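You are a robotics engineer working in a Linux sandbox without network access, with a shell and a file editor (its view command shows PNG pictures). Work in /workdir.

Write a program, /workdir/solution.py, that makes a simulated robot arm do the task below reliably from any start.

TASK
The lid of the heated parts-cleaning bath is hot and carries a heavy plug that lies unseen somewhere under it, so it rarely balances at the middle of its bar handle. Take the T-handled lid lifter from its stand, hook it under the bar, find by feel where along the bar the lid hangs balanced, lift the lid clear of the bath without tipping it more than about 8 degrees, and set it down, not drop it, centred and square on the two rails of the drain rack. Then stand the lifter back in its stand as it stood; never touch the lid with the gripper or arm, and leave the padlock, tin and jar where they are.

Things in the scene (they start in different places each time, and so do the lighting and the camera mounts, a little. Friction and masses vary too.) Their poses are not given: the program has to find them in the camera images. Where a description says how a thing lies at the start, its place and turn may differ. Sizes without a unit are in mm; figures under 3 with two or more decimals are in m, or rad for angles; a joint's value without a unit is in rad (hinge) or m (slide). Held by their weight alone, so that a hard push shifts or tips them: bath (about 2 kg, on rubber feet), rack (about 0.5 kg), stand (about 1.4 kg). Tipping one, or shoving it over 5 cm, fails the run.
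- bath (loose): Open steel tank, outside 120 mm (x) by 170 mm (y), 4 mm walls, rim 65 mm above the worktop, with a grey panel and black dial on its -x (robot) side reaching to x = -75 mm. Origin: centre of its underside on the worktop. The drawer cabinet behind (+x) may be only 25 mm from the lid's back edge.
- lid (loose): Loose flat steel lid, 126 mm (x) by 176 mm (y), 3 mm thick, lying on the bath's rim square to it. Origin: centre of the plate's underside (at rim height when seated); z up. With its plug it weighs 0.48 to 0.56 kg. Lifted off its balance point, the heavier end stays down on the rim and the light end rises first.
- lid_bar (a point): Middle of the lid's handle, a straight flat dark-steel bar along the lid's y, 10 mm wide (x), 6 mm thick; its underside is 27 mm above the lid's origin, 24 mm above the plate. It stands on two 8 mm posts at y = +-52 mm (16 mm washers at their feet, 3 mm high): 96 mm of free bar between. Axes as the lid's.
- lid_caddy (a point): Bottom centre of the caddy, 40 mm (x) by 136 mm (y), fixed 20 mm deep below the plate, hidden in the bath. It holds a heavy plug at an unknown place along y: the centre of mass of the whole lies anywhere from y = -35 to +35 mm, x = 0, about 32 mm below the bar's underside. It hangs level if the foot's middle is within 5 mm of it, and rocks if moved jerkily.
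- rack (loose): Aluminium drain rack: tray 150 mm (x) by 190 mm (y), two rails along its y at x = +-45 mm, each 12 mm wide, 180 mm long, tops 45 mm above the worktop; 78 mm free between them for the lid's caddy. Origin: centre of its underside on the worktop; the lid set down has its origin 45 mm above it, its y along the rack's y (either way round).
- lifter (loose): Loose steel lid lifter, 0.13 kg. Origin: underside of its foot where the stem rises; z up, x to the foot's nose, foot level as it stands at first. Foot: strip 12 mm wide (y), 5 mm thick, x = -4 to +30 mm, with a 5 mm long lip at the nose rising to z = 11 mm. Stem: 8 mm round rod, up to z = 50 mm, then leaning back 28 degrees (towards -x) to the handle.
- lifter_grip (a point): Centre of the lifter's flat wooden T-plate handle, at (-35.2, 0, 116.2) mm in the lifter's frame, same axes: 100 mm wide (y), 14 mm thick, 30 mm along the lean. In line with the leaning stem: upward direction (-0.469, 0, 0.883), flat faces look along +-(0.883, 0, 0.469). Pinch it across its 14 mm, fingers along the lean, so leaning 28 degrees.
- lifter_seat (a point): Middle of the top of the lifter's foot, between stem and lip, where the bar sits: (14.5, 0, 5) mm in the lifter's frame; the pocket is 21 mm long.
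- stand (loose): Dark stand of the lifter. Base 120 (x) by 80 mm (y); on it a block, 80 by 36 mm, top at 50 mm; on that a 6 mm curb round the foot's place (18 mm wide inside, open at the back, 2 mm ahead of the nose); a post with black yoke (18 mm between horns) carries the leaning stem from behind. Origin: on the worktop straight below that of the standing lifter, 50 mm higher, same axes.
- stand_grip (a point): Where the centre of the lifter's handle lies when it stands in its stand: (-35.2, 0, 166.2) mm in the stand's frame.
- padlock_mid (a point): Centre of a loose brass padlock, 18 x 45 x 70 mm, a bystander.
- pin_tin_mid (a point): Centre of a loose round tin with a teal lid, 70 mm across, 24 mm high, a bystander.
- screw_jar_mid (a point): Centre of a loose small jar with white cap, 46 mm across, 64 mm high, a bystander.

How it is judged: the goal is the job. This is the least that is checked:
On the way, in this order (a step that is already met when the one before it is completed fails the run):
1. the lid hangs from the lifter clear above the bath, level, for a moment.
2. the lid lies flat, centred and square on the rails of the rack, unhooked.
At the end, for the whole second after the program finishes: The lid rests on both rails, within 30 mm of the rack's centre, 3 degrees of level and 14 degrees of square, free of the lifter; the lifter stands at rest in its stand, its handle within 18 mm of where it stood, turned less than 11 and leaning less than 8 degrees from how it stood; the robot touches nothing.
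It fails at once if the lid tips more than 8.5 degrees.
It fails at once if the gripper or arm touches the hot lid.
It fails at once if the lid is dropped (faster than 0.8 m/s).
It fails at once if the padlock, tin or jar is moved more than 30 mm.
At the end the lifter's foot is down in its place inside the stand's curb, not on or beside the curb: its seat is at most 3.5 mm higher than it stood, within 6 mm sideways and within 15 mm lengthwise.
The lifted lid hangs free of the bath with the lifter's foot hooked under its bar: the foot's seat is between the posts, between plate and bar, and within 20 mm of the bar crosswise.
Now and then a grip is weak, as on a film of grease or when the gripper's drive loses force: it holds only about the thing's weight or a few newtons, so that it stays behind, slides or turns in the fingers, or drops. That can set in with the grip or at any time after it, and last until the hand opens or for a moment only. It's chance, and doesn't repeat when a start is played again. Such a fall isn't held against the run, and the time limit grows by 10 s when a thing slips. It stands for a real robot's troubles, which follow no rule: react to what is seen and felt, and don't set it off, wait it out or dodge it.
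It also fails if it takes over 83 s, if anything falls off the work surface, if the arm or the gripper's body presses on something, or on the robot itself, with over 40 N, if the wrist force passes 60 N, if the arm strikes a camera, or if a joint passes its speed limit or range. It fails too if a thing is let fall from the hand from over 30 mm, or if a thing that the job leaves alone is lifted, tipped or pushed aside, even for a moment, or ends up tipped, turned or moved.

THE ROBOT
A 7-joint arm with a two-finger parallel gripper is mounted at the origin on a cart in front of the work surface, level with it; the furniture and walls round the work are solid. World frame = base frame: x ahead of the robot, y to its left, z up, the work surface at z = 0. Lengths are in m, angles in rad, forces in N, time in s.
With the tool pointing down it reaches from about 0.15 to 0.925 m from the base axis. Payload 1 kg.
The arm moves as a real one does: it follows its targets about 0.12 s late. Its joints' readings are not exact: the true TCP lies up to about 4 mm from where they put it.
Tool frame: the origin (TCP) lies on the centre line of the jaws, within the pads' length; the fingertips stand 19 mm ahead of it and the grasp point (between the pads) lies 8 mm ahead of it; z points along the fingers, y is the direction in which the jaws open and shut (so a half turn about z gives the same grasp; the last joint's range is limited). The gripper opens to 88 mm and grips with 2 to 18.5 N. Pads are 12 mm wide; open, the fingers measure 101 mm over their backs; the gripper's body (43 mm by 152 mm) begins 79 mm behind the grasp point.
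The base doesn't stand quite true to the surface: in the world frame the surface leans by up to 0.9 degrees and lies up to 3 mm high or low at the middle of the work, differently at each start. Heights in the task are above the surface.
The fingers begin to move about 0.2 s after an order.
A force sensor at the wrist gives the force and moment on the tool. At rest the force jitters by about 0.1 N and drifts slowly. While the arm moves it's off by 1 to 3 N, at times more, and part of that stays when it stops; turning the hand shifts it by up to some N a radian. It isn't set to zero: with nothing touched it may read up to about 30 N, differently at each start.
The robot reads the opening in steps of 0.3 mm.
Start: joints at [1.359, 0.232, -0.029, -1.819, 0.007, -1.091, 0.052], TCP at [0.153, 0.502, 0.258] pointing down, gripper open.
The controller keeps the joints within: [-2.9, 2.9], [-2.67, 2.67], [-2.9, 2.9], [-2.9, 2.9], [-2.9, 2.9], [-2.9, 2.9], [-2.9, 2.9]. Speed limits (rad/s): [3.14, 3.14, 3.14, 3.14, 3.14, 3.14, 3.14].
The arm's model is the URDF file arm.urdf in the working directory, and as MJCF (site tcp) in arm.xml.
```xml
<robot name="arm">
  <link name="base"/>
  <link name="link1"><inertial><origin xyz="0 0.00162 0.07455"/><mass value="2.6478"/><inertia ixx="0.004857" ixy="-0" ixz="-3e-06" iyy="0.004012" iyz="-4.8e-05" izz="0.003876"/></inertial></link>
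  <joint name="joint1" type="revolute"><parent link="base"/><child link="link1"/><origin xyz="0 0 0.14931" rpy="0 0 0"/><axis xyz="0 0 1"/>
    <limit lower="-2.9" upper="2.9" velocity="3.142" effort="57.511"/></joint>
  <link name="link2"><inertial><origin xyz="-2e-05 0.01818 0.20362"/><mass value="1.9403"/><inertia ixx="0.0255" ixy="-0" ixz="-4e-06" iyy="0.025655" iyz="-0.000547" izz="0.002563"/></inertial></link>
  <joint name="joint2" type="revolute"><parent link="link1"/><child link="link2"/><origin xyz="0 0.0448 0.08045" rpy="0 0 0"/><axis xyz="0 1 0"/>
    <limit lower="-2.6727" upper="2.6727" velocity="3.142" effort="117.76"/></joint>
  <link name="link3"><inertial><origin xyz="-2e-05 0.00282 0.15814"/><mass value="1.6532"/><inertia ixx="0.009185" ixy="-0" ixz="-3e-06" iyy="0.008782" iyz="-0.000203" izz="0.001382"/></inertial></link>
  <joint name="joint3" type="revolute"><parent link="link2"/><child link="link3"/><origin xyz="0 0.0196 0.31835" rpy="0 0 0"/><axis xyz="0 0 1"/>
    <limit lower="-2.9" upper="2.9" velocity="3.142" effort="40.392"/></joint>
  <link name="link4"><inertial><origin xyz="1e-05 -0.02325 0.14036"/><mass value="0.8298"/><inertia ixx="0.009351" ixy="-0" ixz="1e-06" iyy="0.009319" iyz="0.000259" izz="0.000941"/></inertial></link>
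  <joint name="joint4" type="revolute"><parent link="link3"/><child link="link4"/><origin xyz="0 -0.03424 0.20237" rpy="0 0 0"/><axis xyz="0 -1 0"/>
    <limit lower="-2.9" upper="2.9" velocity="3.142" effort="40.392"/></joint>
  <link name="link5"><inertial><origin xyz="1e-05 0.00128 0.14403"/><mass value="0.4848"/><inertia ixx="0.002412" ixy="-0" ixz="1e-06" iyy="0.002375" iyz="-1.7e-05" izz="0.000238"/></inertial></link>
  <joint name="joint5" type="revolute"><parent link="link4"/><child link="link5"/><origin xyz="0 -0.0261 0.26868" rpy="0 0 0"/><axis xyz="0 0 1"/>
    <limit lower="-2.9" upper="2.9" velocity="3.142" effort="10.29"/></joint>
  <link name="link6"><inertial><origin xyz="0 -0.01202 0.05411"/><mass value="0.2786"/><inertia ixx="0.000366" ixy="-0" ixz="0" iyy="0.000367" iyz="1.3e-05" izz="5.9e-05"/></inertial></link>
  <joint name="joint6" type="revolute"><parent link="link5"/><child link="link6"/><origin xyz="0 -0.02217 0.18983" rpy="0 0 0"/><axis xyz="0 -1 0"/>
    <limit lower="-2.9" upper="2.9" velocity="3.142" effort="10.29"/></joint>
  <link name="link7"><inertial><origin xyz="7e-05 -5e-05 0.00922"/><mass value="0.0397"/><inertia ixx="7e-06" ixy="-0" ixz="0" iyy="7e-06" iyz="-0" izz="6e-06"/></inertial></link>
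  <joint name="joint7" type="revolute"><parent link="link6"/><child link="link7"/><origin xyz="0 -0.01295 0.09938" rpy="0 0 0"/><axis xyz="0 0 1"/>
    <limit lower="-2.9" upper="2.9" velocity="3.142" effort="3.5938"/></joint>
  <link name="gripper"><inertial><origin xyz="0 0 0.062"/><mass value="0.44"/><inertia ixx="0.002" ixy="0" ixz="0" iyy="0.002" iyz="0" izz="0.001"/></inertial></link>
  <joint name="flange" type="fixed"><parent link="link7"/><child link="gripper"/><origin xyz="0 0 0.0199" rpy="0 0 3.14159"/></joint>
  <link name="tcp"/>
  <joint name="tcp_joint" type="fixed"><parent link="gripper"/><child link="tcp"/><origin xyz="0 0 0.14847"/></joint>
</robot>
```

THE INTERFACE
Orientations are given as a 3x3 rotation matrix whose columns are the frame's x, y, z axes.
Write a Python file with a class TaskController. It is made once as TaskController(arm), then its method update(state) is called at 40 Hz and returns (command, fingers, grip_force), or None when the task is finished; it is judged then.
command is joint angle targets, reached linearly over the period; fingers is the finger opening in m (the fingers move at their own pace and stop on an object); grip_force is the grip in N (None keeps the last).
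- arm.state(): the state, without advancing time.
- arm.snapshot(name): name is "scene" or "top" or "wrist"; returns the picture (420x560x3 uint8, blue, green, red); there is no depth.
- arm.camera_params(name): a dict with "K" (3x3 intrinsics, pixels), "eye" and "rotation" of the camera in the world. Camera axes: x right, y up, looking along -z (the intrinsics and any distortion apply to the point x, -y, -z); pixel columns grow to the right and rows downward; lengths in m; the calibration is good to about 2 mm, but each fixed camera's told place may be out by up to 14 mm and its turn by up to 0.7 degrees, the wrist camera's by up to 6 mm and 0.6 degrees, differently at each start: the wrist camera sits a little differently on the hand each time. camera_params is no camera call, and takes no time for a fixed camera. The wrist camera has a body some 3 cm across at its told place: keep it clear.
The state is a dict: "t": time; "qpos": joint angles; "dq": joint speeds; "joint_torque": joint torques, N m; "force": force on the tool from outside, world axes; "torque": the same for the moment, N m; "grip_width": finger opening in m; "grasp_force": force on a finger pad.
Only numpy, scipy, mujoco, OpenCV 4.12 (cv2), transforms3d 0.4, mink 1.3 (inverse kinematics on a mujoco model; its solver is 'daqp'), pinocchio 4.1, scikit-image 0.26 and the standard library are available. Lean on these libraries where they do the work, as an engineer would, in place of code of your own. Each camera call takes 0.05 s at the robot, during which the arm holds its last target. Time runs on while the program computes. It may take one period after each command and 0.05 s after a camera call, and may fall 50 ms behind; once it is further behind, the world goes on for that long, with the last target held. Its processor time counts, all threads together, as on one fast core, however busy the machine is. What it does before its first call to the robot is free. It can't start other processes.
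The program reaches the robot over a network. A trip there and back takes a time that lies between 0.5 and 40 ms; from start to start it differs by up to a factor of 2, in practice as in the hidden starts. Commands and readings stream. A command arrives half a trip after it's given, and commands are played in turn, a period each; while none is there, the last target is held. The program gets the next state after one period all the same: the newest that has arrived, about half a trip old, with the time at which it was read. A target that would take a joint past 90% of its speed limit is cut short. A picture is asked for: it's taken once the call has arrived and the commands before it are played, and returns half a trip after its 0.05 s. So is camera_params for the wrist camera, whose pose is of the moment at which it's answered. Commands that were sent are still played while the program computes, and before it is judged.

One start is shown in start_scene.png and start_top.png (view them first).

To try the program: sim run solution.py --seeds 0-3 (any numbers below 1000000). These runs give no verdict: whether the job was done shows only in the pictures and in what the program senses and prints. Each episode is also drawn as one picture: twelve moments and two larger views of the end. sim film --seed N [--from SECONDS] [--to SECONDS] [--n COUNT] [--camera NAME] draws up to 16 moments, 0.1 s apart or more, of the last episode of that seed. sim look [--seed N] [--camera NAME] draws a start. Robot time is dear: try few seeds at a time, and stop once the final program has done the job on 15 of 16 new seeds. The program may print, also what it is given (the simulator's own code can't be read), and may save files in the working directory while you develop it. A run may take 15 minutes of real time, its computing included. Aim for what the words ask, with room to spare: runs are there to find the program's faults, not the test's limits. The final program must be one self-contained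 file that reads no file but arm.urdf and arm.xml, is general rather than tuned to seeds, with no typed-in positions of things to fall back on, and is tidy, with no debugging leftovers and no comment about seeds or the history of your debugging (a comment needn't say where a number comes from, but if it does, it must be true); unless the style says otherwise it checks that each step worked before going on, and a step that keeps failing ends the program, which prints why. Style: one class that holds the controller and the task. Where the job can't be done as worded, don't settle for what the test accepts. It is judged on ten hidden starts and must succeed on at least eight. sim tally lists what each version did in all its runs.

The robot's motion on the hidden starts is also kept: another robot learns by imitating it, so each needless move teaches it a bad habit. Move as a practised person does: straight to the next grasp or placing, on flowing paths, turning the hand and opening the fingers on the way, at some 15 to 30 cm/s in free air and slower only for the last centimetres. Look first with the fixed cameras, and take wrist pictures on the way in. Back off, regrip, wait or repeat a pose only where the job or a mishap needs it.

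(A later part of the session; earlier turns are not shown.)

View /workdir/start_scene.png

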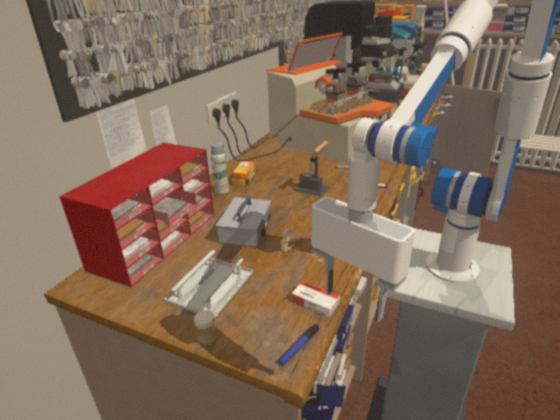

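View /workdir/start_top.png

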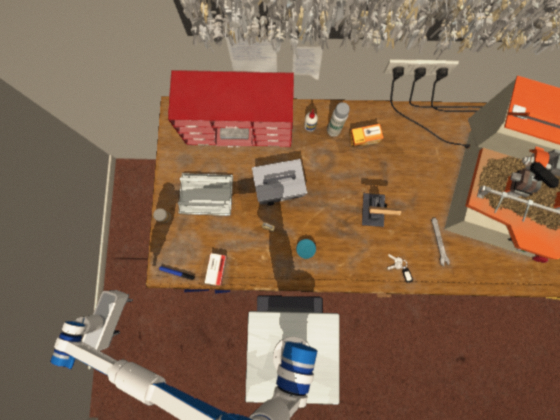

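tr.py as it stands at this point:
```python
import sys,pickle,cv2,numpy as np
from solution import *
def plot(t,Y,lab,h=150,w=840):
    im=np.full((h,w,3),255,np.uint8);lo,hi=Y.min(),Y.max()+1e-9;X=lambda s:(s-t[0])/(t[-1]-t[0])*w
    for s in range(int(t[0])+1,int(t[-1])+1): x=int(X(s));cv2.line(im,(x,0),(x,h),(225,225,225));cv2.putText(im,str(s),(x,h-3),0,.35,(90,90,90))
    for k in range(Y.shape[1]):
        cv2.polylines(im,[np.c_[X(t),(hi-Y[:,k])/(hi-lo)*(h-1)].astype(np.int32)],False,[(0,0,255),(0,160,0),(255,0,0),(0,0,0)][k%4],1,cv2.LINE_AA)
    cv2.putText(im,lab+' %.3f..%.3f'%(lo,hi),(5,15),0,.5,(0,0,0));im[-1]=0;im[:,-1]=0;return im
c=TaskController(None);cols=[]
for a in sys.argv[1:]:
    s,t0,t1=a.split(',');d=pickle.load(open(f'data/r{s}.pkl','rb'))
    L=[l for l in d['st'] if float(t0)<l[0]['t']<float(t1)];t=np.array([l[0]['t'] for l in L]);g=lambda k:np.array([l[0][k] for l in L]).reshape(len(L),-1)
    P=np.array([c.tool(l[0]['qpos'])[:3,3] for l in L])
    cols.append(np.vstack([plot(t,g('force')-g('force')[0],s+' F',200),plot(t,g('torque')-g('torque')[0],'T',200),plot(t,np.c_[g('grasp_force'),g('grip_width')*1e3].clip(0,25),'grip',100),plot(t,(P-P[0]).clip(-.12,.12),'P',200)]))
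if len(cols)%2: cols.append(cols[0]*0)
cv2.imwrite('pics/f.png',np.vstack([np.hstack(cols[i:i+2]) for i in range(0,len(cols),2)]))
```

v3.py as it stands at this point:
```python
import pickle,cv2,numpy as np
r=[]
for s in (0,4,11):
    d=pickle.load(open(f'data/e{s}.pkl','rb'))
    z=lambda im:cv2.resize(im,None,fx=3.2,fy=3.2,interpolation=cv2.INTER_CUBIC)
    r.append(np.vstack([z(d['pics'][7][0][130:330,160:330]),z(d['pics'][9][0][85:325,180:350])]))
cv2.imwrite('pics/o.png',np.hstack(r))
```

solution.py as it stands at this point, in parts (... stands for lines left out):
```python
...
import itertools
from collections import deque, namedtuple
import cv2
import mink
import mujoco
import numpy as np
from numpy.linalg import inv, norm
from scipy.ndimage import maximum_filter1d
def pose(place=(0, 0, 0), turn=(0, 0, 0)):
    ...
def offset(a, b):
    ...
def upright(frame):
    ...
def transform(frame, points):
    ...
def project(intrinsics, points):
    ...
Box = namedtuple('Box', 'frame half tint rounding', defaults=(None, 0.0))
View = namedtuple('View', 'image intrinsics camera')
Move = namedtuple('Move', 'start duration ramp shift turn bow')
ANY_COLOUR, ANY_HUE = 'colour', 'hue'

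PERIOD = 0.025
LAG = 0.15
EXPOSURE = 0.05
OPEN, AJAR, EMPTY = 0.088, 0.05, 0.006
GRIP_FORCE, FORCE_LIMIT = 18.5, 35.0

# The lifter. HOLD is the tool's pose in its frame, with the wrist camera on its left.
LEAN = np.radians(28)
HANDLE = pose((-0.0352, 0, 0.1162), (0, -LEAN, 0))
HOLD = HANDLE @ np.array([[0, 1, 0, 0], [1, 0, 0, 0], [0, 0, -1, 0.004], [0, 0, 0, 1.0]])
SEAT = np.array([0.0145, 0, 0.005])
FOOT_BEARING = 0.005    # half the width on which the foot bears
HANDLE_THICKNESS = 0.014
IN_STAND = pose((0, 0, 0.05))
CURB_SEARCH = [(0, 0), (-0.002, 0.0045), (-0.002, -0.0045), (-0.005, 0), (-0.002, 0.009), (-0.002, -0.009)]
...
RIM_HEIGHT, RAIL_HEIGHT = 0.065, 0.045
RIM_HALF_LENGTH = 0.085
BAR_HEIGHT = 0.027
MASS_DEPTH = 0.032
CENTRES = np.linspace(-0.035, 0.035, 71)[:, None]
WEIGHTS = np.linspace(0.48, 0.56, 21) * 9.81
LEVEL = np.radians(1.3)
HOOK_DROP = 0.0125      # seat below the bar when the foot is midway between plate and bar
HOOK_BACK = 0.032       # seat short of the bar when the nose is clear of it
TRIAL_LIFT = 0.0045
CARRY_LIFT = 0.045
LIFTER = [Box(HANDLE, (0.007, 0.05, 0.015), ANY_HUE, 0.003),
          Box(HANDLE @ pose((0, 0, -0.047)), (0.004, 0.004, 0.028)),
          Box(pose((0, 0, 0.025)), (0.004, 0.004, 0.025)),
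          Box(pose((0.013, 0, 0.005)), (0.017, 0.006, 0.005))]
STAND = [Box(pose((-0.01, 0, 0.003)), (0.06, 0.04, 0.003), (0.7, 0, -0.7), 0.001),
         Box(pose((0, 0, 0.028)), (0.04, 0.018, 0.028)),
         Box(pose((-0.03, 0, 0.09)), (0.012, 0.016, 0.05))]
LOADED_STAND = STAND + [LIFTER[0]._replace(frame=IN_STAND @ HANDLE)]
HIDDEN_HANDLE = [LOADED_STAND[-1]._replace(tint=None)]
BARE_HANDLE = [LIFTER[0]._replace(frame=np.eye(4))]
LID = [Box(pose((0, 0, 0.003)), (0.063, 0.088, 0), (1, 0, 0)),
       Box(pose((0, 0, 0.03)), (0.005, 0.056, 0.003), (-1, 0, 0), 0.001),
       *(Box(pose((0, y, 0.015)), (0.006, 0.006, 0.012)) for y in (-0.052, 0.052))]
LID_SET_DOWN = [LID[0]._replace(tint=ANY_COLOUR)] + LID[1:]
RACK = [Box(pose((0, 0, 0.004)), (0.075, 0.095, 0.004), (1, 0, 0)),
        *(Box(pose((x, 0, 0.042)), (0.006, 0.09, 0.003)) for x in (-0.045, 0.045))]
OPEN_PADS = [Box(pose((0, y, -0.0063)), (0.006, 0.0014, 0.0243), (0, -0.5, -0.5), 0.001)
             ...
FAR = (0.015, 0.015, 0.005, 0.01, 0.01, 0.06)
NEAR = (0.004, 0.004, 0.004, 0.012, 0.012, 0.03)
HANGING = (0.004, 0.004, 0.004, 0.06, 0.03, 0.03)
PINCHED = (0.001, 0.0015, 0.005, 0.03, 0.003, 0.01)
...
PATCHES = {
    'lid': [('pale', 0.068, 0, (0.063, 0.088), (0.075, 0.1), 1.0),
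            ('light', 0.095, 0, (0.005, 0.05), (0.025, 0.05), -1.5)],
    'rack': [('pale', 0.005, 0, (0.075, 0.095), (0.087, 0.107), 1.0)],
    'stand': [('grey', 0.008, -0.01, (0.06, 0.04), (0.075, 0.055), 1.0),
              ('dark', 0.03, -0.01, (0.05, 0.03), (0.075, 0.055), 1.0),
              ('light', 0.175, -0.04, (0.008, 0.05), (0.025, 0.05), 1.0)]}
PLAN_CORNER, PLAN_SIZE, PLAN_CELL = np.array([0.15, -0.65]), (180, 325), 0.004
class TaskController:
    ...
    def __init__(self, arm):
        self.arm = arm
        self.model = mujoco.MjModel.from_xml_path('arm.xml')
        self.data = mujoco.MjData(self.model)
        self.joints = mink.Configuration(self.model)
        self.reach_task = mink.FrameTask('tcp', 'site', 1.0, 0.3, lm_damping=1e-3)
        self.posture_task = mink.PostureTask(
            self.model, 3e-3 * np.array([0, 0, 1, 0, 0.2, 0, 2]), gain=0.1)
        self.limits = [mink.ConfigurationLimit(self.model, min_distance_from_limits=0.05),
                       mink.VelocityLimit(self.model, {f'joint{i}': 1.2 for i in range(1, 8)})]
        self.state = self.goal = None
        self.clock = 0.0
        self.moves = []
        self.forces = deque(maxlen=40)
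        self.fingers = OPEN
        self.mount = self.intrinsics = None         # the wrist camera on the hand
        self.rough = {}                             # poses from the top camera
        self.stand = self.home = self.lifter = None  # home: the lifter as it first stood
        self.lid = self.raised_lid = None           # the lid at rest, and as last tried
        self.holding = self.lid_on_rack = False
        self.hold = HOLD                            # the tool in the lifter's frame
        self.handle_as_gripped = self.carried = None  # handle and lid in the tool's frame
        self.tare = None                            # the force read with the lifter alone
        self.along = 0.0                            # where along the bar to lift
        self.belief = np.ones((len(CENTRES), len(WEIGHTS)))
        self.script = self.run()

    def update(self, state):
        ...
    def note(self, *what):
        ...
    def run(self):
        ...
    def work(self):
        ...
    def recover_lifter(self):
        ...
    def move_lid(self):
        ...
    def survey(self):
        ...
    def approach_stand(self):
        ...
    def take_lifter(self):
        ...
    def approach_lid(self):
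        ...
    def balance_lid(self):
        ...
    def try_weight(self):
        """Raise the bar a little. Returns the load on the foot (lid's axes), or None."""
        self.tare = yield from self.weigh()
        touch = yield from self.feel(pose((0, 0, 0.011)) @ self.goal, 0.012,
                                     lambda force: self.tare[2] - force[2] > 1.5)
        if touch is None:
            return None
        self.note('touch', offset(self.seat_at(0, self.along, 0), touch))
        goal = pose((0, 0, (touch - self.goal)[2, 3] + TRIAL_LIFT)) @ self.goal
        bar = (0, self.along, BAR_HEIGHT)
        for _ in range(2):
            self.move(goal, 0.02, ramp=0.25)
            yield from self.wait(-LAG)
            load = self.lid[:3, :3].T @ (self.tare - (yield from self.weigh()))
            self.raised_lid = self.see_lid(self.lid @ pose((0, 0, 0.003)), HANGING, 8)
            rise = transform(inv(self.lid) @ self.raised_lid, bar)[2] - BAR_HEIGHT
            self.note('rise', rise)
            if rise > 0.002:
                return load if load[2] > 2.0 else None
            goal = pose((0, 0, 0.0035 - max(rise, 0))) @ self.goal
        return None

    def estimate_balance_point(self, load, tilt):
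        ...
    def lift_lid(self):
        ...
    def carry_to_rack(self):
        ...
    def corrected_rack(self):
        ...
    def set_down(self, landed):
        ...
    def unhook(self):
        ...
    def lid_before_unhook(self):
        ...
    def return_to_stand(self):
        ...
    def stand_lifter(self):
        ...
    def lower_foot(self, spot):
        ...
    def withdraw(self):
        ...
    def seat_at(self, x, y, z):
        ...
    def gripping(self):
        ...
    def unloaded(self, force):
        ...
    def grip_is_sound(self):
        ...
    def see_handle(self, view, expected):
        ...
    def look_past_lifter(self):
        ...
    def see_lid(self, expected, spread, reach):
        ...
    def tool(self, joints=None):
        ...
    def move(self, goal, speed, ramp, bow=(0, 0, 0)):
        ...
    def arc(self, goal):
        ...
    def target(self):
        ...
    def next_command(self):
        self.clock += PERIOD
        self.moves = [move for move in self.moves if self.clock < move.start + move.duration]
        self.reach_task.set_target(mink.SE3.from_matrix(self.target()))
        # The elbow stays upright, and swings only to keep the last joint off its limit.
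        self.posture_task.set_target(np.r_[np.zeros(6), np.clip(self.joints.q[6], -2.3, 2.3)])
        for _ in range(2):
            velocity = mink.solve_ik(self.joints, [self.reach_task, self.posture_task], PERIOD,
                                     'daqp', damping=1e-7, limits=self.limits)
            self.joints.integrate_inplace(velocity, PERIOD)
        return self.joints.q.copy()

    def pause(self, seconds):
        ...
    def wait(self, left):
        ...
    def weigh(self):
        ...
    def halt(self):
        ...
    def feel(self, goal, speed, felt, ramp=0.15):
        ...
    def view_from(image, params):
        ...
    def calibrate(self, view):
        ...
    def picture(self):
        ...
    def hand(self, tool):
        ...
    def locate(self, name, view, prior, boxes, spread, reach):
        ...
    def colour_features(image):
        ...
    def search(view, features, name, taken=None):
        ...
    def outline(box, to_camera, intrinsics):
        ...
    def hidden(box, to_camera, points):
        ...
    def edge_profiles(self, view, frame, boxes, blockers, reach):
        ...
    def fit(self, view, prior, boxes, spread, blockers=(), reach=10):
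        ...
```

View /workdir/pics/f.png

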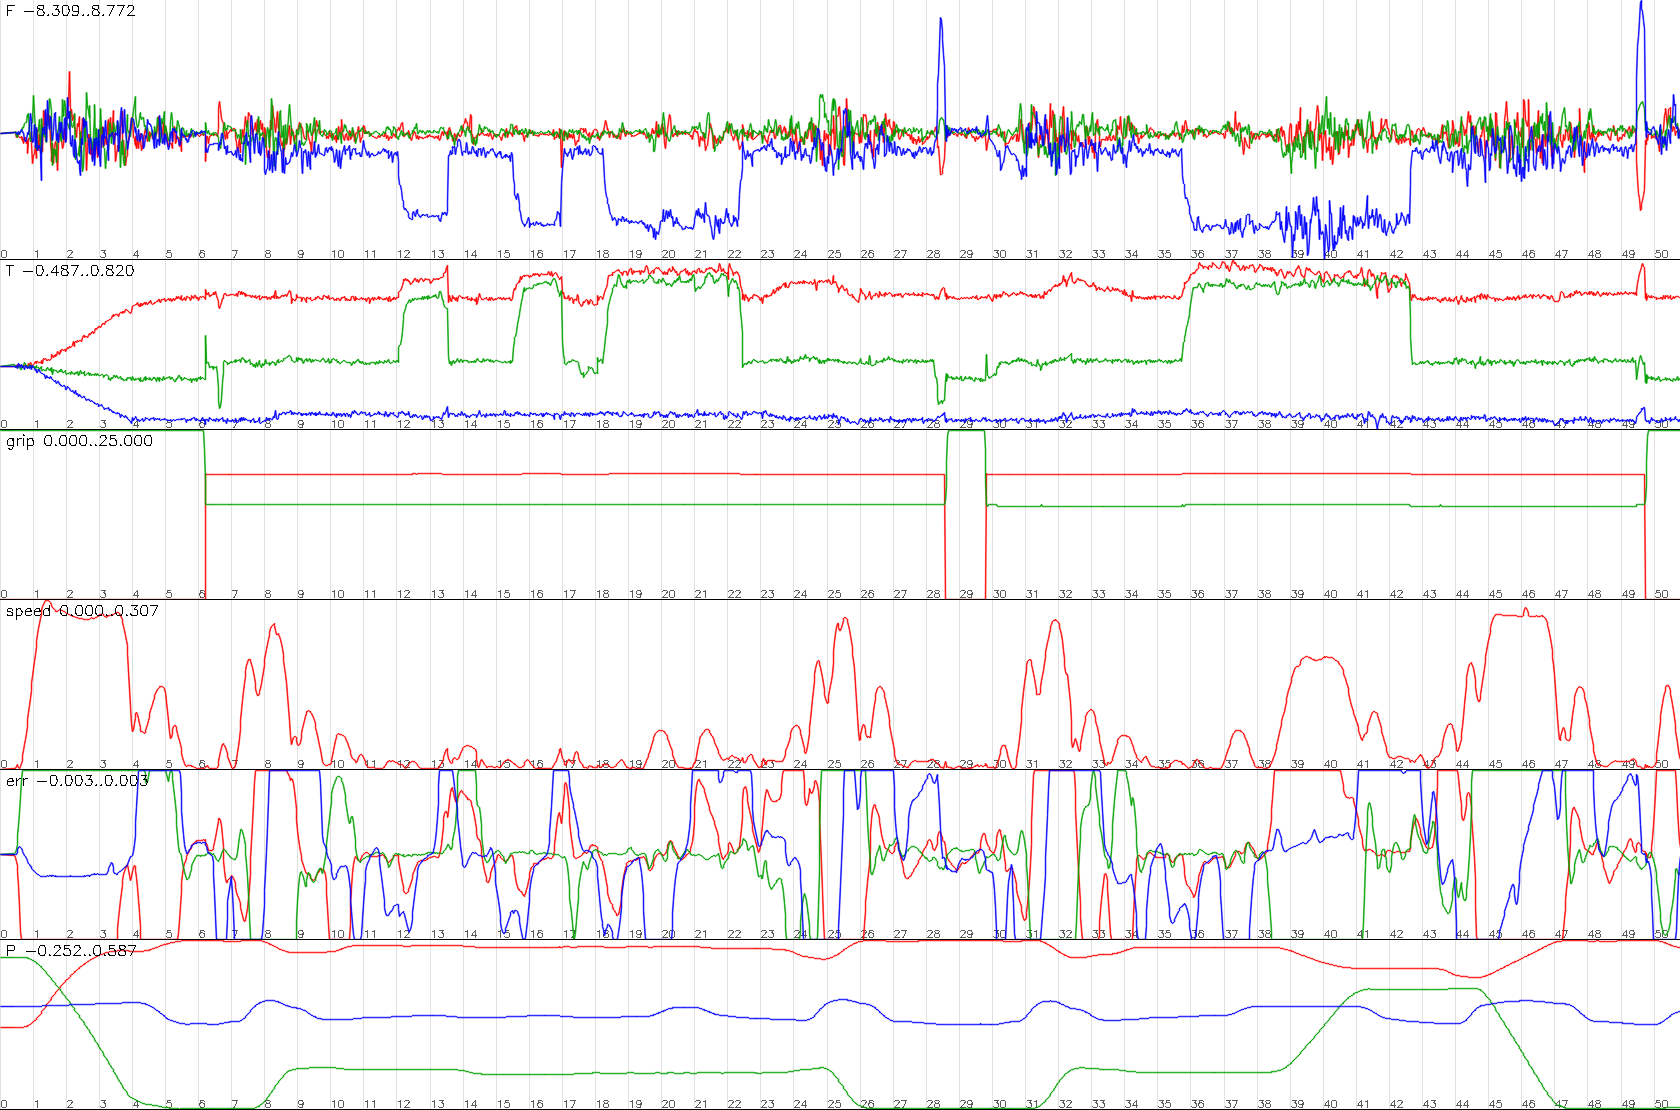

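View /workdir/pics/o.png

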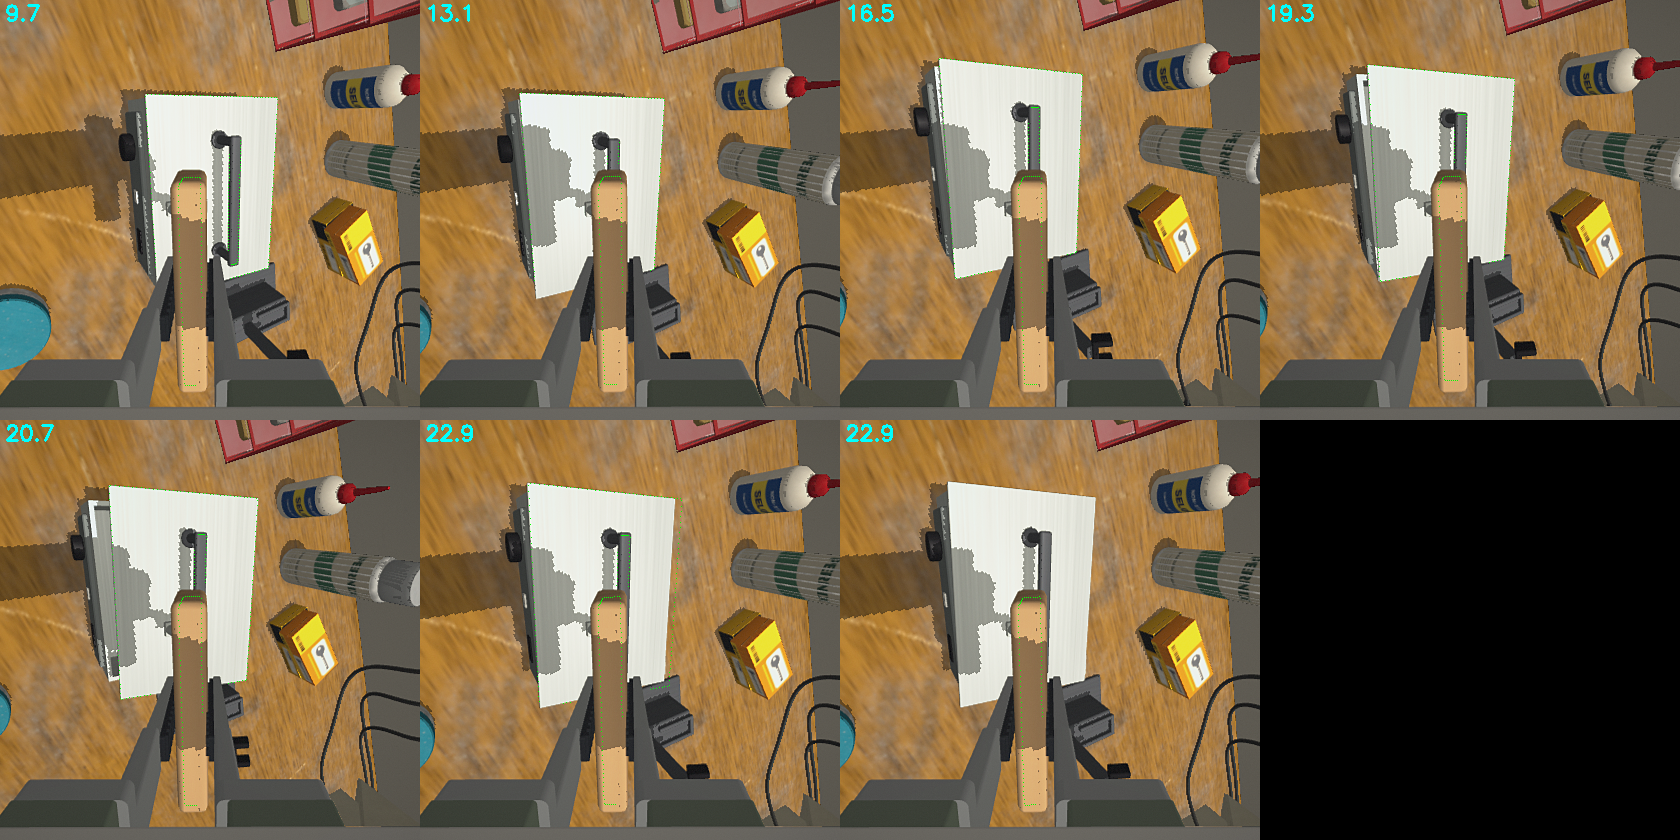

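```bash
cd /workdir; python tr.py 10,6,10 11,6,11 12,15,19 12,5.5,10; cat > t7.py <<'E'
from solution import *
import pickle
ims=[]
for s in range(13):
    d=pickle.load(open(f'data/r{s}.pkl','rb'));K=d['params'][1][1]['K']
    tt=[p[1] for p in d['pics']]
    for k in (len(tt)-2,):
        im=d['pics'][k][2];z=8;x0,y0=225,170
        big=cv2.resize(im[y0:y0+60,x0:x0+70],None,fx=6,fy=6,interpolation=cv2.INTER_CUBIC);z=6
        T=inv(d['mount'])@inv(HOLD)
        for P in ([(-4,-6,5),(-4,6,5),(30,6,5),(30,-6,5)],[(25,-6,11),(25,6,11),(30,6,11),(30,-6,11)],[(-4,-6,0),(-4,6,0),(30,6,0),(30,-6,0)]):
            u=(project(K,transform(T,np.array(P)*1e-3))-(x0,y0)+.5)*z
            cv2.polylines(big,[u.astype(np.int32)],True,(255,0,0),1)
        cv2.putText(big,str(s),(5,20),0,.7,(255,255,0),2);ims.append(big)
while len(ims)%4: ims.append(ims[0]*0)
cv2.imwrite('pics/o.png',np.vstack([np.hstack(ims[i:i+4]) for i in range(0,len(ims),4)]))
E
python t7.py
```

View /workdir/pics/f.png

View /workdir/pics/o.png

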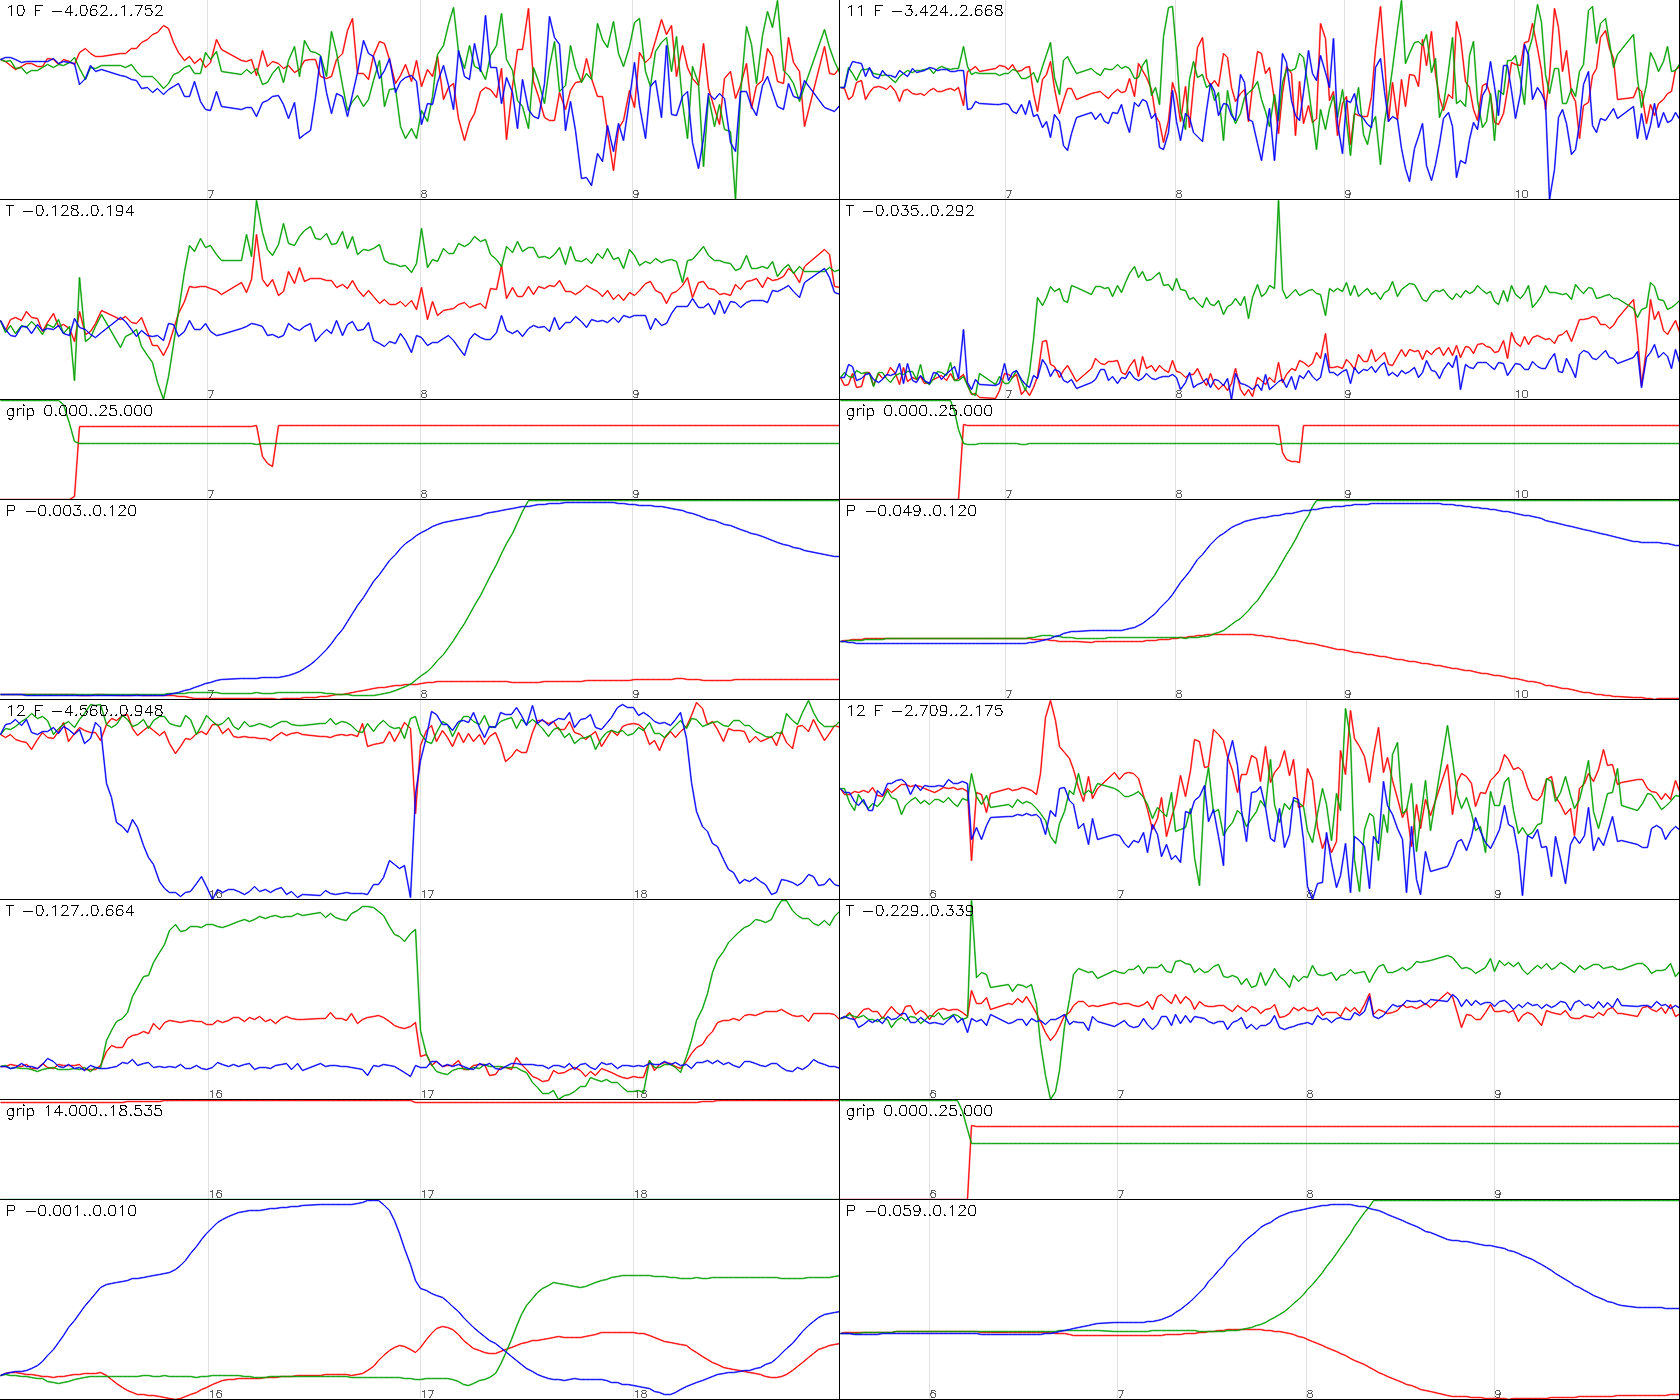

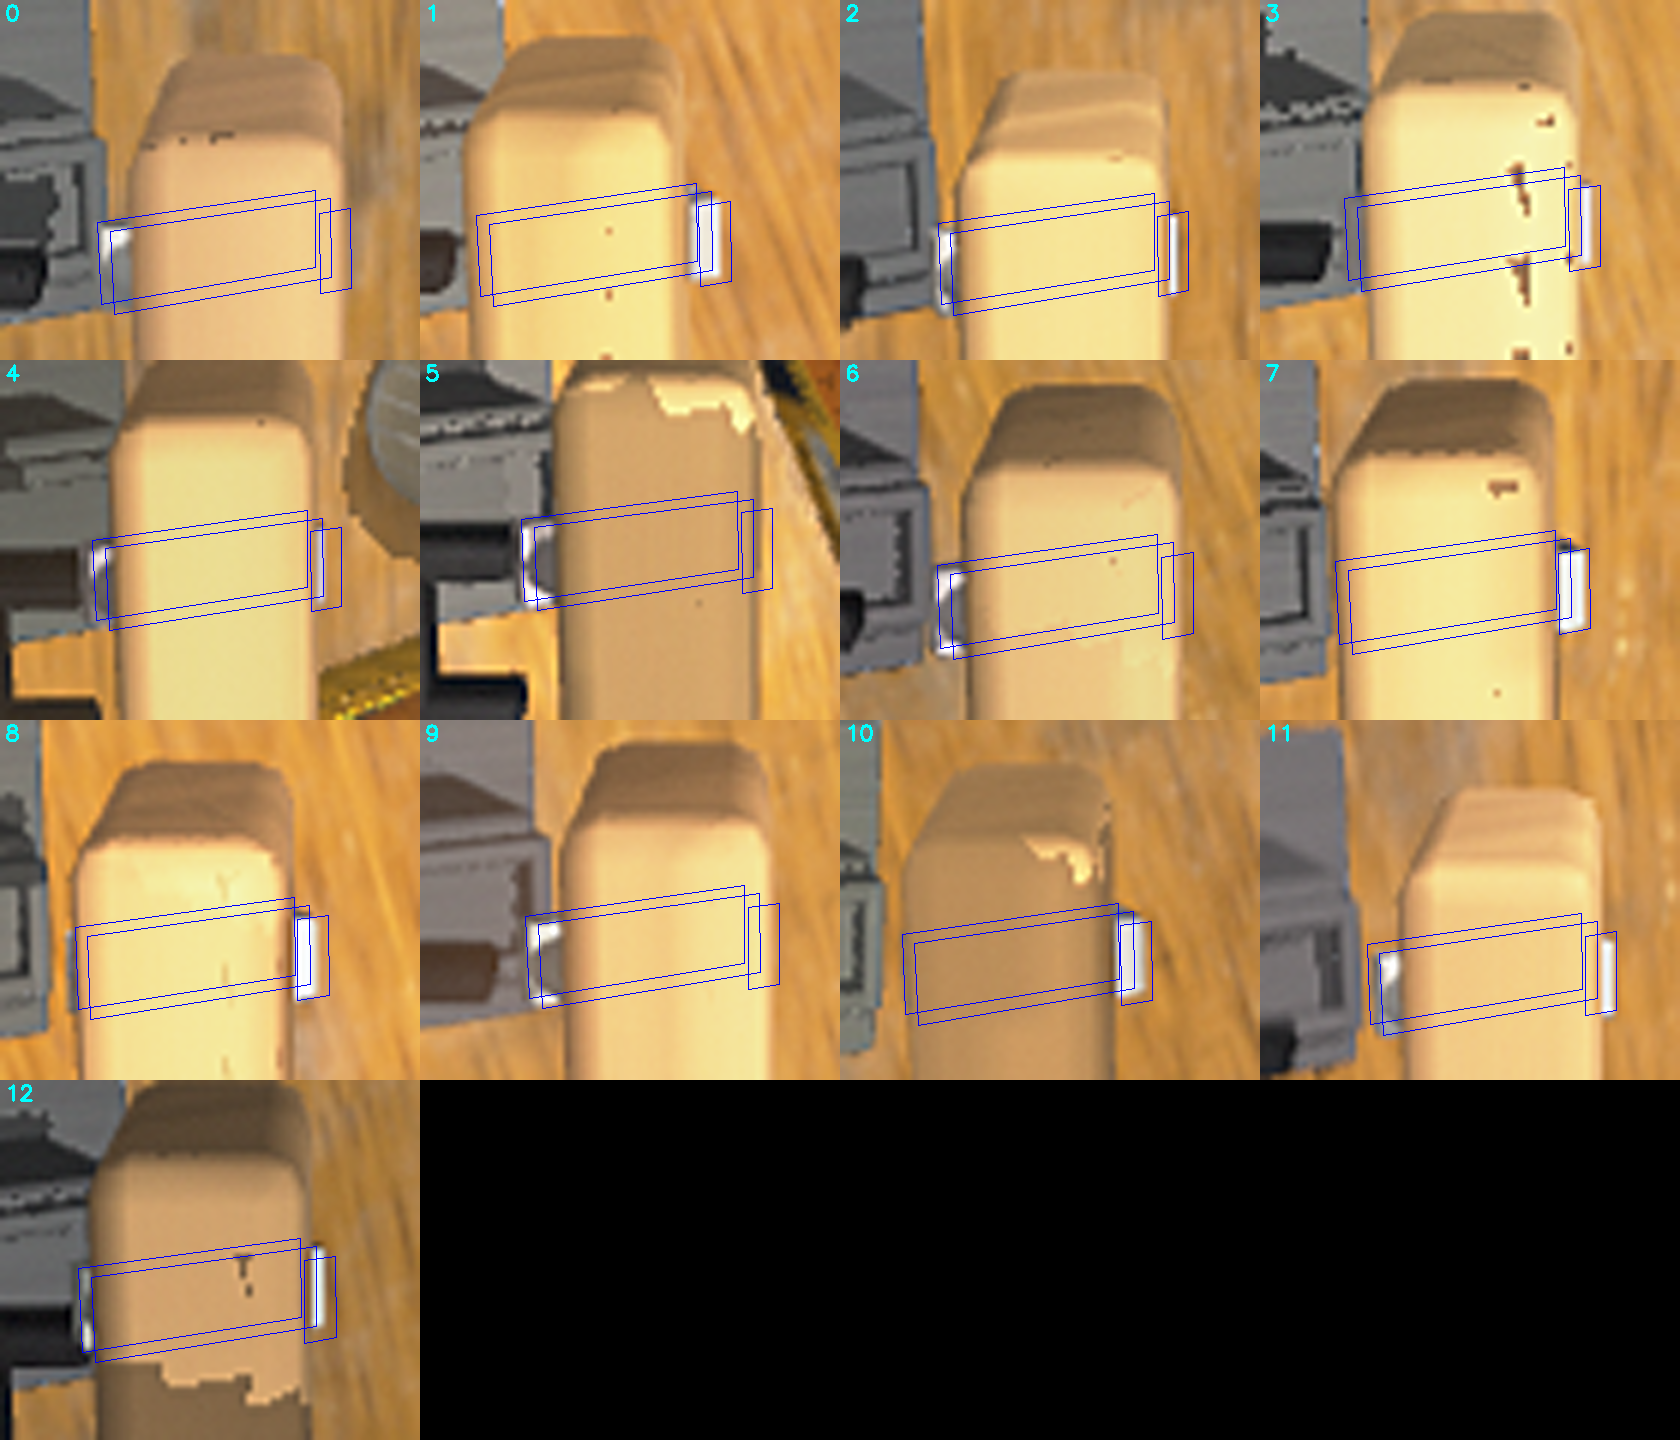

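```bash
cd /workdir; cat > t8.py <<'E'
import sys;sys.argv=['x','11,0,1'];exec(open('tr.py').read())
cols=[]
for s in (11,7):
    d=pickle.load(open(f'data/r{s}.pkl','rb'));L=d['st'];t=np.array([l[0]['t'] for l in L]);Q=np.array([l[1] for l in L])
    Tq=np.array([l[0]['torque']@c.tool(l[0]['qpos'])[:3,:3] for l in L])
    cols+=[plot(t,Q[:,[0,2,4,6]],'q1 q3 q5 q7',300,1680),plot(t,Tq,'tool moment',200,1680)]
cv2.imwrite('pics/f.png',np.vstack(cols))
E
python t8.py
```

View /workdir/pics/f.png

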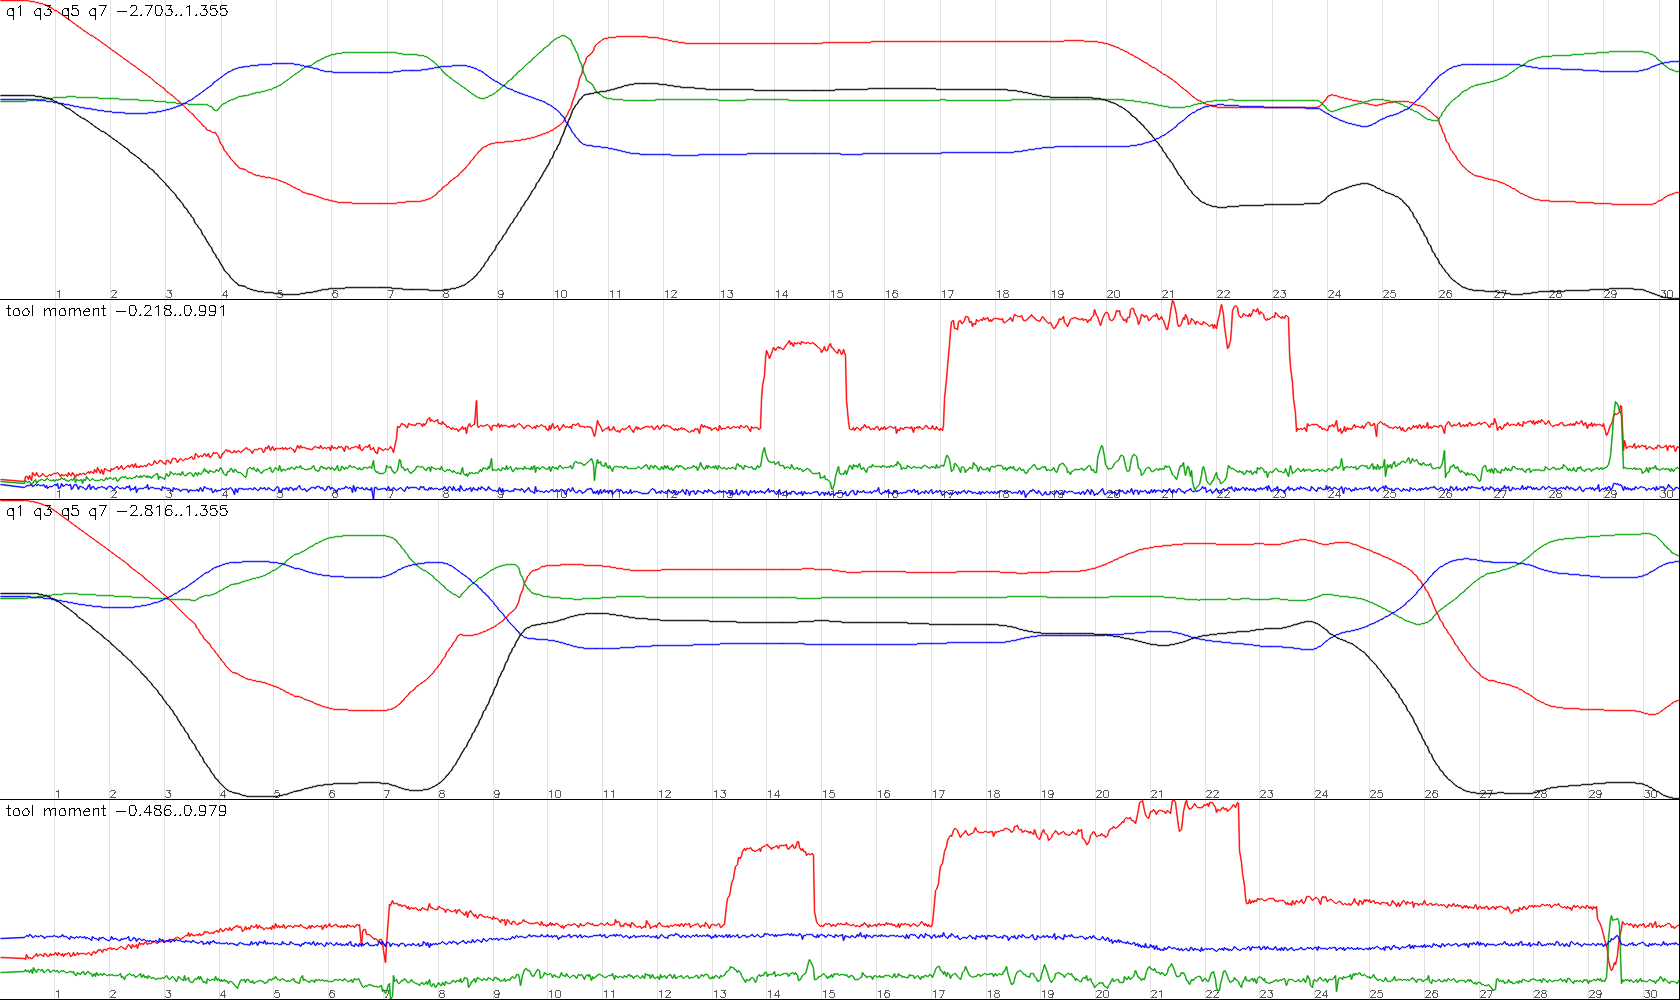

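```bash
cd /workdir; python - <<'E'
s=open('solution.py').read()
a=s.index("        self.reach_task.set_target("); b=s.index("        for _ in range(2):\n            velocity")
s=s[:a]+'''        target = self.target()
        self.reach_task.set_target(mink.SE3.from_matrix(target))
        # The elbow stays upright, and swings only to keep the last joint off its limit.
        wrist = transform(target, (0, 0, -WRIST_LENGTH))
        twist = np.arctan2(target[1, 0], target[0, 0]) - np.arctan2(wrist[1], wrist[0])
        self.posture_task.set_target(np.array([0, 0, 0.2 * np.logaddexp(0, 8 * (twist - 2.3)), 0, 0, 0, 0]))
'''+s[b:]
s=s.replace('''mink.PostureTask(
            self.model, 3e-3 * np.array([0, 0, 1, 0, 0.2, 0, 2]), gain=0.1)''','''mink.PostureTask(self.model, [0, 0, 0.01, 0, 0, 0, 0], gain=0.3)''')
s=s.replace("EXPOSURE = 0.05\n","EXPOSURE = 0.05\nWRIST_LENGTH = 0.268\n")
open('solution.py','w').write(s)
E
cat > t9.py <<'E'
from solution import *
np.set_printoptions(precision=2,suppress=True,linewidth=170)
for st,lid in [((.44,-.41,0),(.44,.18,-.4)),((.44,-.41,.12),(.44,0,.3)),((.44,-.41,-.45),(.62,.36,.3)),((.68,-.13,.1),(.5,.37,-.4)),((.44,-.25,.1),(.44,.36,.3)),((.6,-.35,-.45),(.43,0,0))]:
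    c=TaskController(None);q=np.array([1.359,.232,-.029,-1.819,.007,-1.091,.052]);c.joints.update(q);c.goal=c.tool(q)
    S=pose((st[0],st[1],.05),(0,0,st[2]))@HOLD;L=pose((lid[0]-.05,lid[1],.075),(0,0,lid[2]))@HOLD
    for g,v,r,b in [(S@pose((0,0,-.12)),.29,.9,1),(S,.15,.8,0),(pose((0,0,.1))@S,.2,.45,0),(pose((0,0,.05))@L,.28,.8,1),(L,.1,.5,0),(pose((0,0,.1))@S,.28,.8,1),(S,.15,.6,0)]:
        c.move(g,v,r,c.arc(g) if b else (0,0,0));Q=[];e=0
        while c.moves: Q.append(c.next_command()); e=max(e,norm((c.tool(Q[-1])-c.target())[:3,3]))
        Q=np.array(Q);print(Q[-1],'v',abs(np.diff(Q,axis=0)).max(0)/PERIOD,'err %.2f'%(e*1e3))
    print()
E
python t9.py
```

```text
[-1.54  0.08  0.57 -2.    0.49 -0.85 -2.83] v [1.49 0.19 0.86 0.23 0.52 0.2  1.2 ] err 0.00
[-1.28  0.28  0.42 -2.03  0.48 -0.58 -2.83] v [0.33 0.26 0.18 0.05 0.03 0.33 0.03] err 0.00
[-1.29  0.15  0.42 -1.93  0.44 -0.8  -2.72] v [0.03 0.27 0.   0.21 0.09 0.43 0.21] err 0.00
[ 0.86 -0.06  0.   -2.3  -0.64 -0.85  0.11] v [1.78 0.27 0.71 0.34 0.97 0.54 1.81] err 0.04
[ 0.86  0.02  0.   -2.37 -0.73 -0.73  0.24] v [0.01 0.16 0.   0.14 0.19 0.24 0.26] err 0.00
[-1.29  0.15  0.42 -1.93  0.44 -0.8  -2.72] v [1.81 0.2  1.   0.36 1.29 0.44 2.13] err 0.03
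[-1.28  0.28  0.42 -2.03  0.48 -0.58 -2.83] v [0.03 0.2  0.   0.16 0.06 0.32 0.16] err 0.00

[-2.03  0.11  1.13 -2.01  0.42 -0.87 -2.85] v [2.33 0.19 2.37 0.23 0.47 0.21 1.17] err 0.71
[-1.47  0.31  0.65 -2.03  0.38 -0.62 -2.85] v [0.73 0.25 0.65 0.03 0.06 0.31 0.  ] err 0.19
[-1.48  0.17  0.63 -1.92  0.41 -0.85 -2.81] v [0.08 0.28 0.14 0.21 0.1  0.44 0.11] err 0.00
[-0.12 -0.29  0.03 -2.41  0.34 -0.59 -2.2 ] v [1.35 0.33 0.56 0.36 0.47 0.28 1.  ] err 0.00
[-0.12 -0.2   0.03 -2.48  0.44 -0.44 -2.32] v [0.01 0.19 0.   0.14 0.21 0.3  0.25] err 0.00
[-1.48  0.17  0.63 -1.92  0.41 -0.85 -2.81] v [1.98 0.4  1.71 0.53 0.35 0.38 0.86] err 0.80
[-1.47  0.31  0.65 -2.03  0.38 -0.62 -2.85] v [0.08 0.21 0.14 0.16 0.09 0.33 0.08] err 0.00

[-0.86  0.01  0.02 -2.09  0.31 -0.61 -2.18] v [0.88 0.16 0.29 0.2  0.63 0.25 1.22] err 0.00
[-0.81  0.25  0.01 -2.09  0.44 -0.37 -2.29] v [0.07 0.3  0.01 0.03 0.16 0.3  0.15] err 0.00
[-0.81  0.11  0.01 -1.99  0.28 -0.59 -2.11] v [0.01 0.28 0.   0.2  0.34 0.44 0.38] err 0.00
[ 0.7   0.26  0.   -1.92 -0.37 -0.54 -0.89] v [0.63 0.13 0.02 0.13 0.3  0.11 0.55] err 0.00
[ 0.7   0.32  0.   -1.97 -0.45 -0.43 -0.8 ] v [0.   0.12 0.   0.11 0.18 0.22 0.19] err 0.00
[-0.81  0.11  0.01 -1.99  0.28 -0.59 -2.11] v [0.63 0.15 0.02 0.12 0.31 0.15 0.55] err 0.00
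[-0.81  0.25  0.01 -2.09  0.44 -0.37 -2.29] v [0.01 0.21 0.   0.15 0.25 0.33 0.29] err 0.00

[-0.27  0.17  0.02 -1.91  0.28 -0.62 -2.12] v [0.63 0.11 0.29 0.13 0.51 0.25 1.1 ] err 0.00
[-0.23  0.38  0.01 -1.89  0.36 -0.42 -2.19] v [0.05 0.27 0.01 0.04 0.1  0.25 0.09] err 0.00
[-0.23  0.27  0.01 -1.8   0.25 -0.62 -2.06] v [0.   0.24 0.   0.19 0.23 0.4  0.26] err 0.00
[ 1.01  0.28  0.   -1.91 -0.6  -0.96  0.19] v [0.71 0.13 0.15 0.23 0.78 0.4  1.42] err 0.01
[ 1.01  0.33 -0.   -1.97 -0.65 -0.87  0.28] v [0.   0.12 0.   0.11 0.1  0.18 0.16] err 0.00
[-0.23  0.27  0.01 -1.8   0.25 -0.62 -2.06] v [0.7  0.16 0.2  0.29 0.84 0.36 1.49] err 0.02
[-0.23  0.38  0.01 -1.89  0.36 -0.42 -2.19] v [0.   0.18 0.   0.14 0.17 0.3  0.2 ] err 0.00

[-1.19 -0.13  0.35 -2.2   0.59 -0.85 -2.85] v [2.4  0.23 1.83 0.24 0.78 0.34 1.74] err 0.04
[-1.12  0.1   0.46 -2.27  0.63 -0.51 -2.85] v [0.48 0.33 0.58 0.12 0.06 0.42 0.02] err 0.20
[-0.97 -0.04  0.27 -2.14  0.53 -0.76 -2.7 ] v [1.26 0.32 1.42 0.28 0.27 0.48 0.38] err 0.13
[ 0.99  0.03  0.   -2.2  -0.57 -0.59 -0.45] v [1.17 0.16 0.44 0.12 0.69 0.29 1.21] err 0.00
[ 0.98  0.11  0.   -2.27 -0.71 -0.47 -0.29] v [0.02 0.15 0.   0.13 0.29 0.24 0.32] err 0.00
[-0.97 -0.04  0.27 -2.14  0.53 -0.76 -2.7 ] v [1.13 0.19 0.44 0.16 0.82 0.34 1.35] err 0.00
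[-1.12  0.1   0.46 -2.27  0.63 -0.51 -2.85] v [1.17 0.24 1.3  0.25 0.2  0.36 0.29] err 0.13

[-0.5   0.15  0.   -1.94  0.04 -0.56 -1.65] v [0.59 0.12 0.29 0.16 0.36 0.24 0.76] err 0.00
[-0.49  0.38  0.   -1.93  0.06 -0.35 -1.66] v [0.01 0.28 0.   0.04 0.02 0.26 0.02] err 0.00
[-0.49  0.26  0.   -1.83  0.04 -0.57 -1.64] v [0.   0.24 0.   0.2  0.04 0.43 0.05] err 0.00
[ 0.14 -0.35  0.   -2.47 -0.13 -0.53 -1.33] v [0.64 0.46 0.   0.48 0.36 0.1  0.64] err 0.00
[ 0.14 -0.25  0.   -2.56 -0.19 -0.36 -1.27] v [0.   0.19 0.   0.17 0.12 0.36 0.13] err 0.00
[-0.49  0.26  0.   -1.83  0.04 -0.57 -1.64] v [0.64 0.37 0.   0.52 0.5  0.19 0.8 ] err 0.00
[-0.49  0.38  0.   -1.93  0.06 -0.35 -1.66] v [0.   0.18 0.   0.15 0.03 0.32 0.04] err 0.00
```

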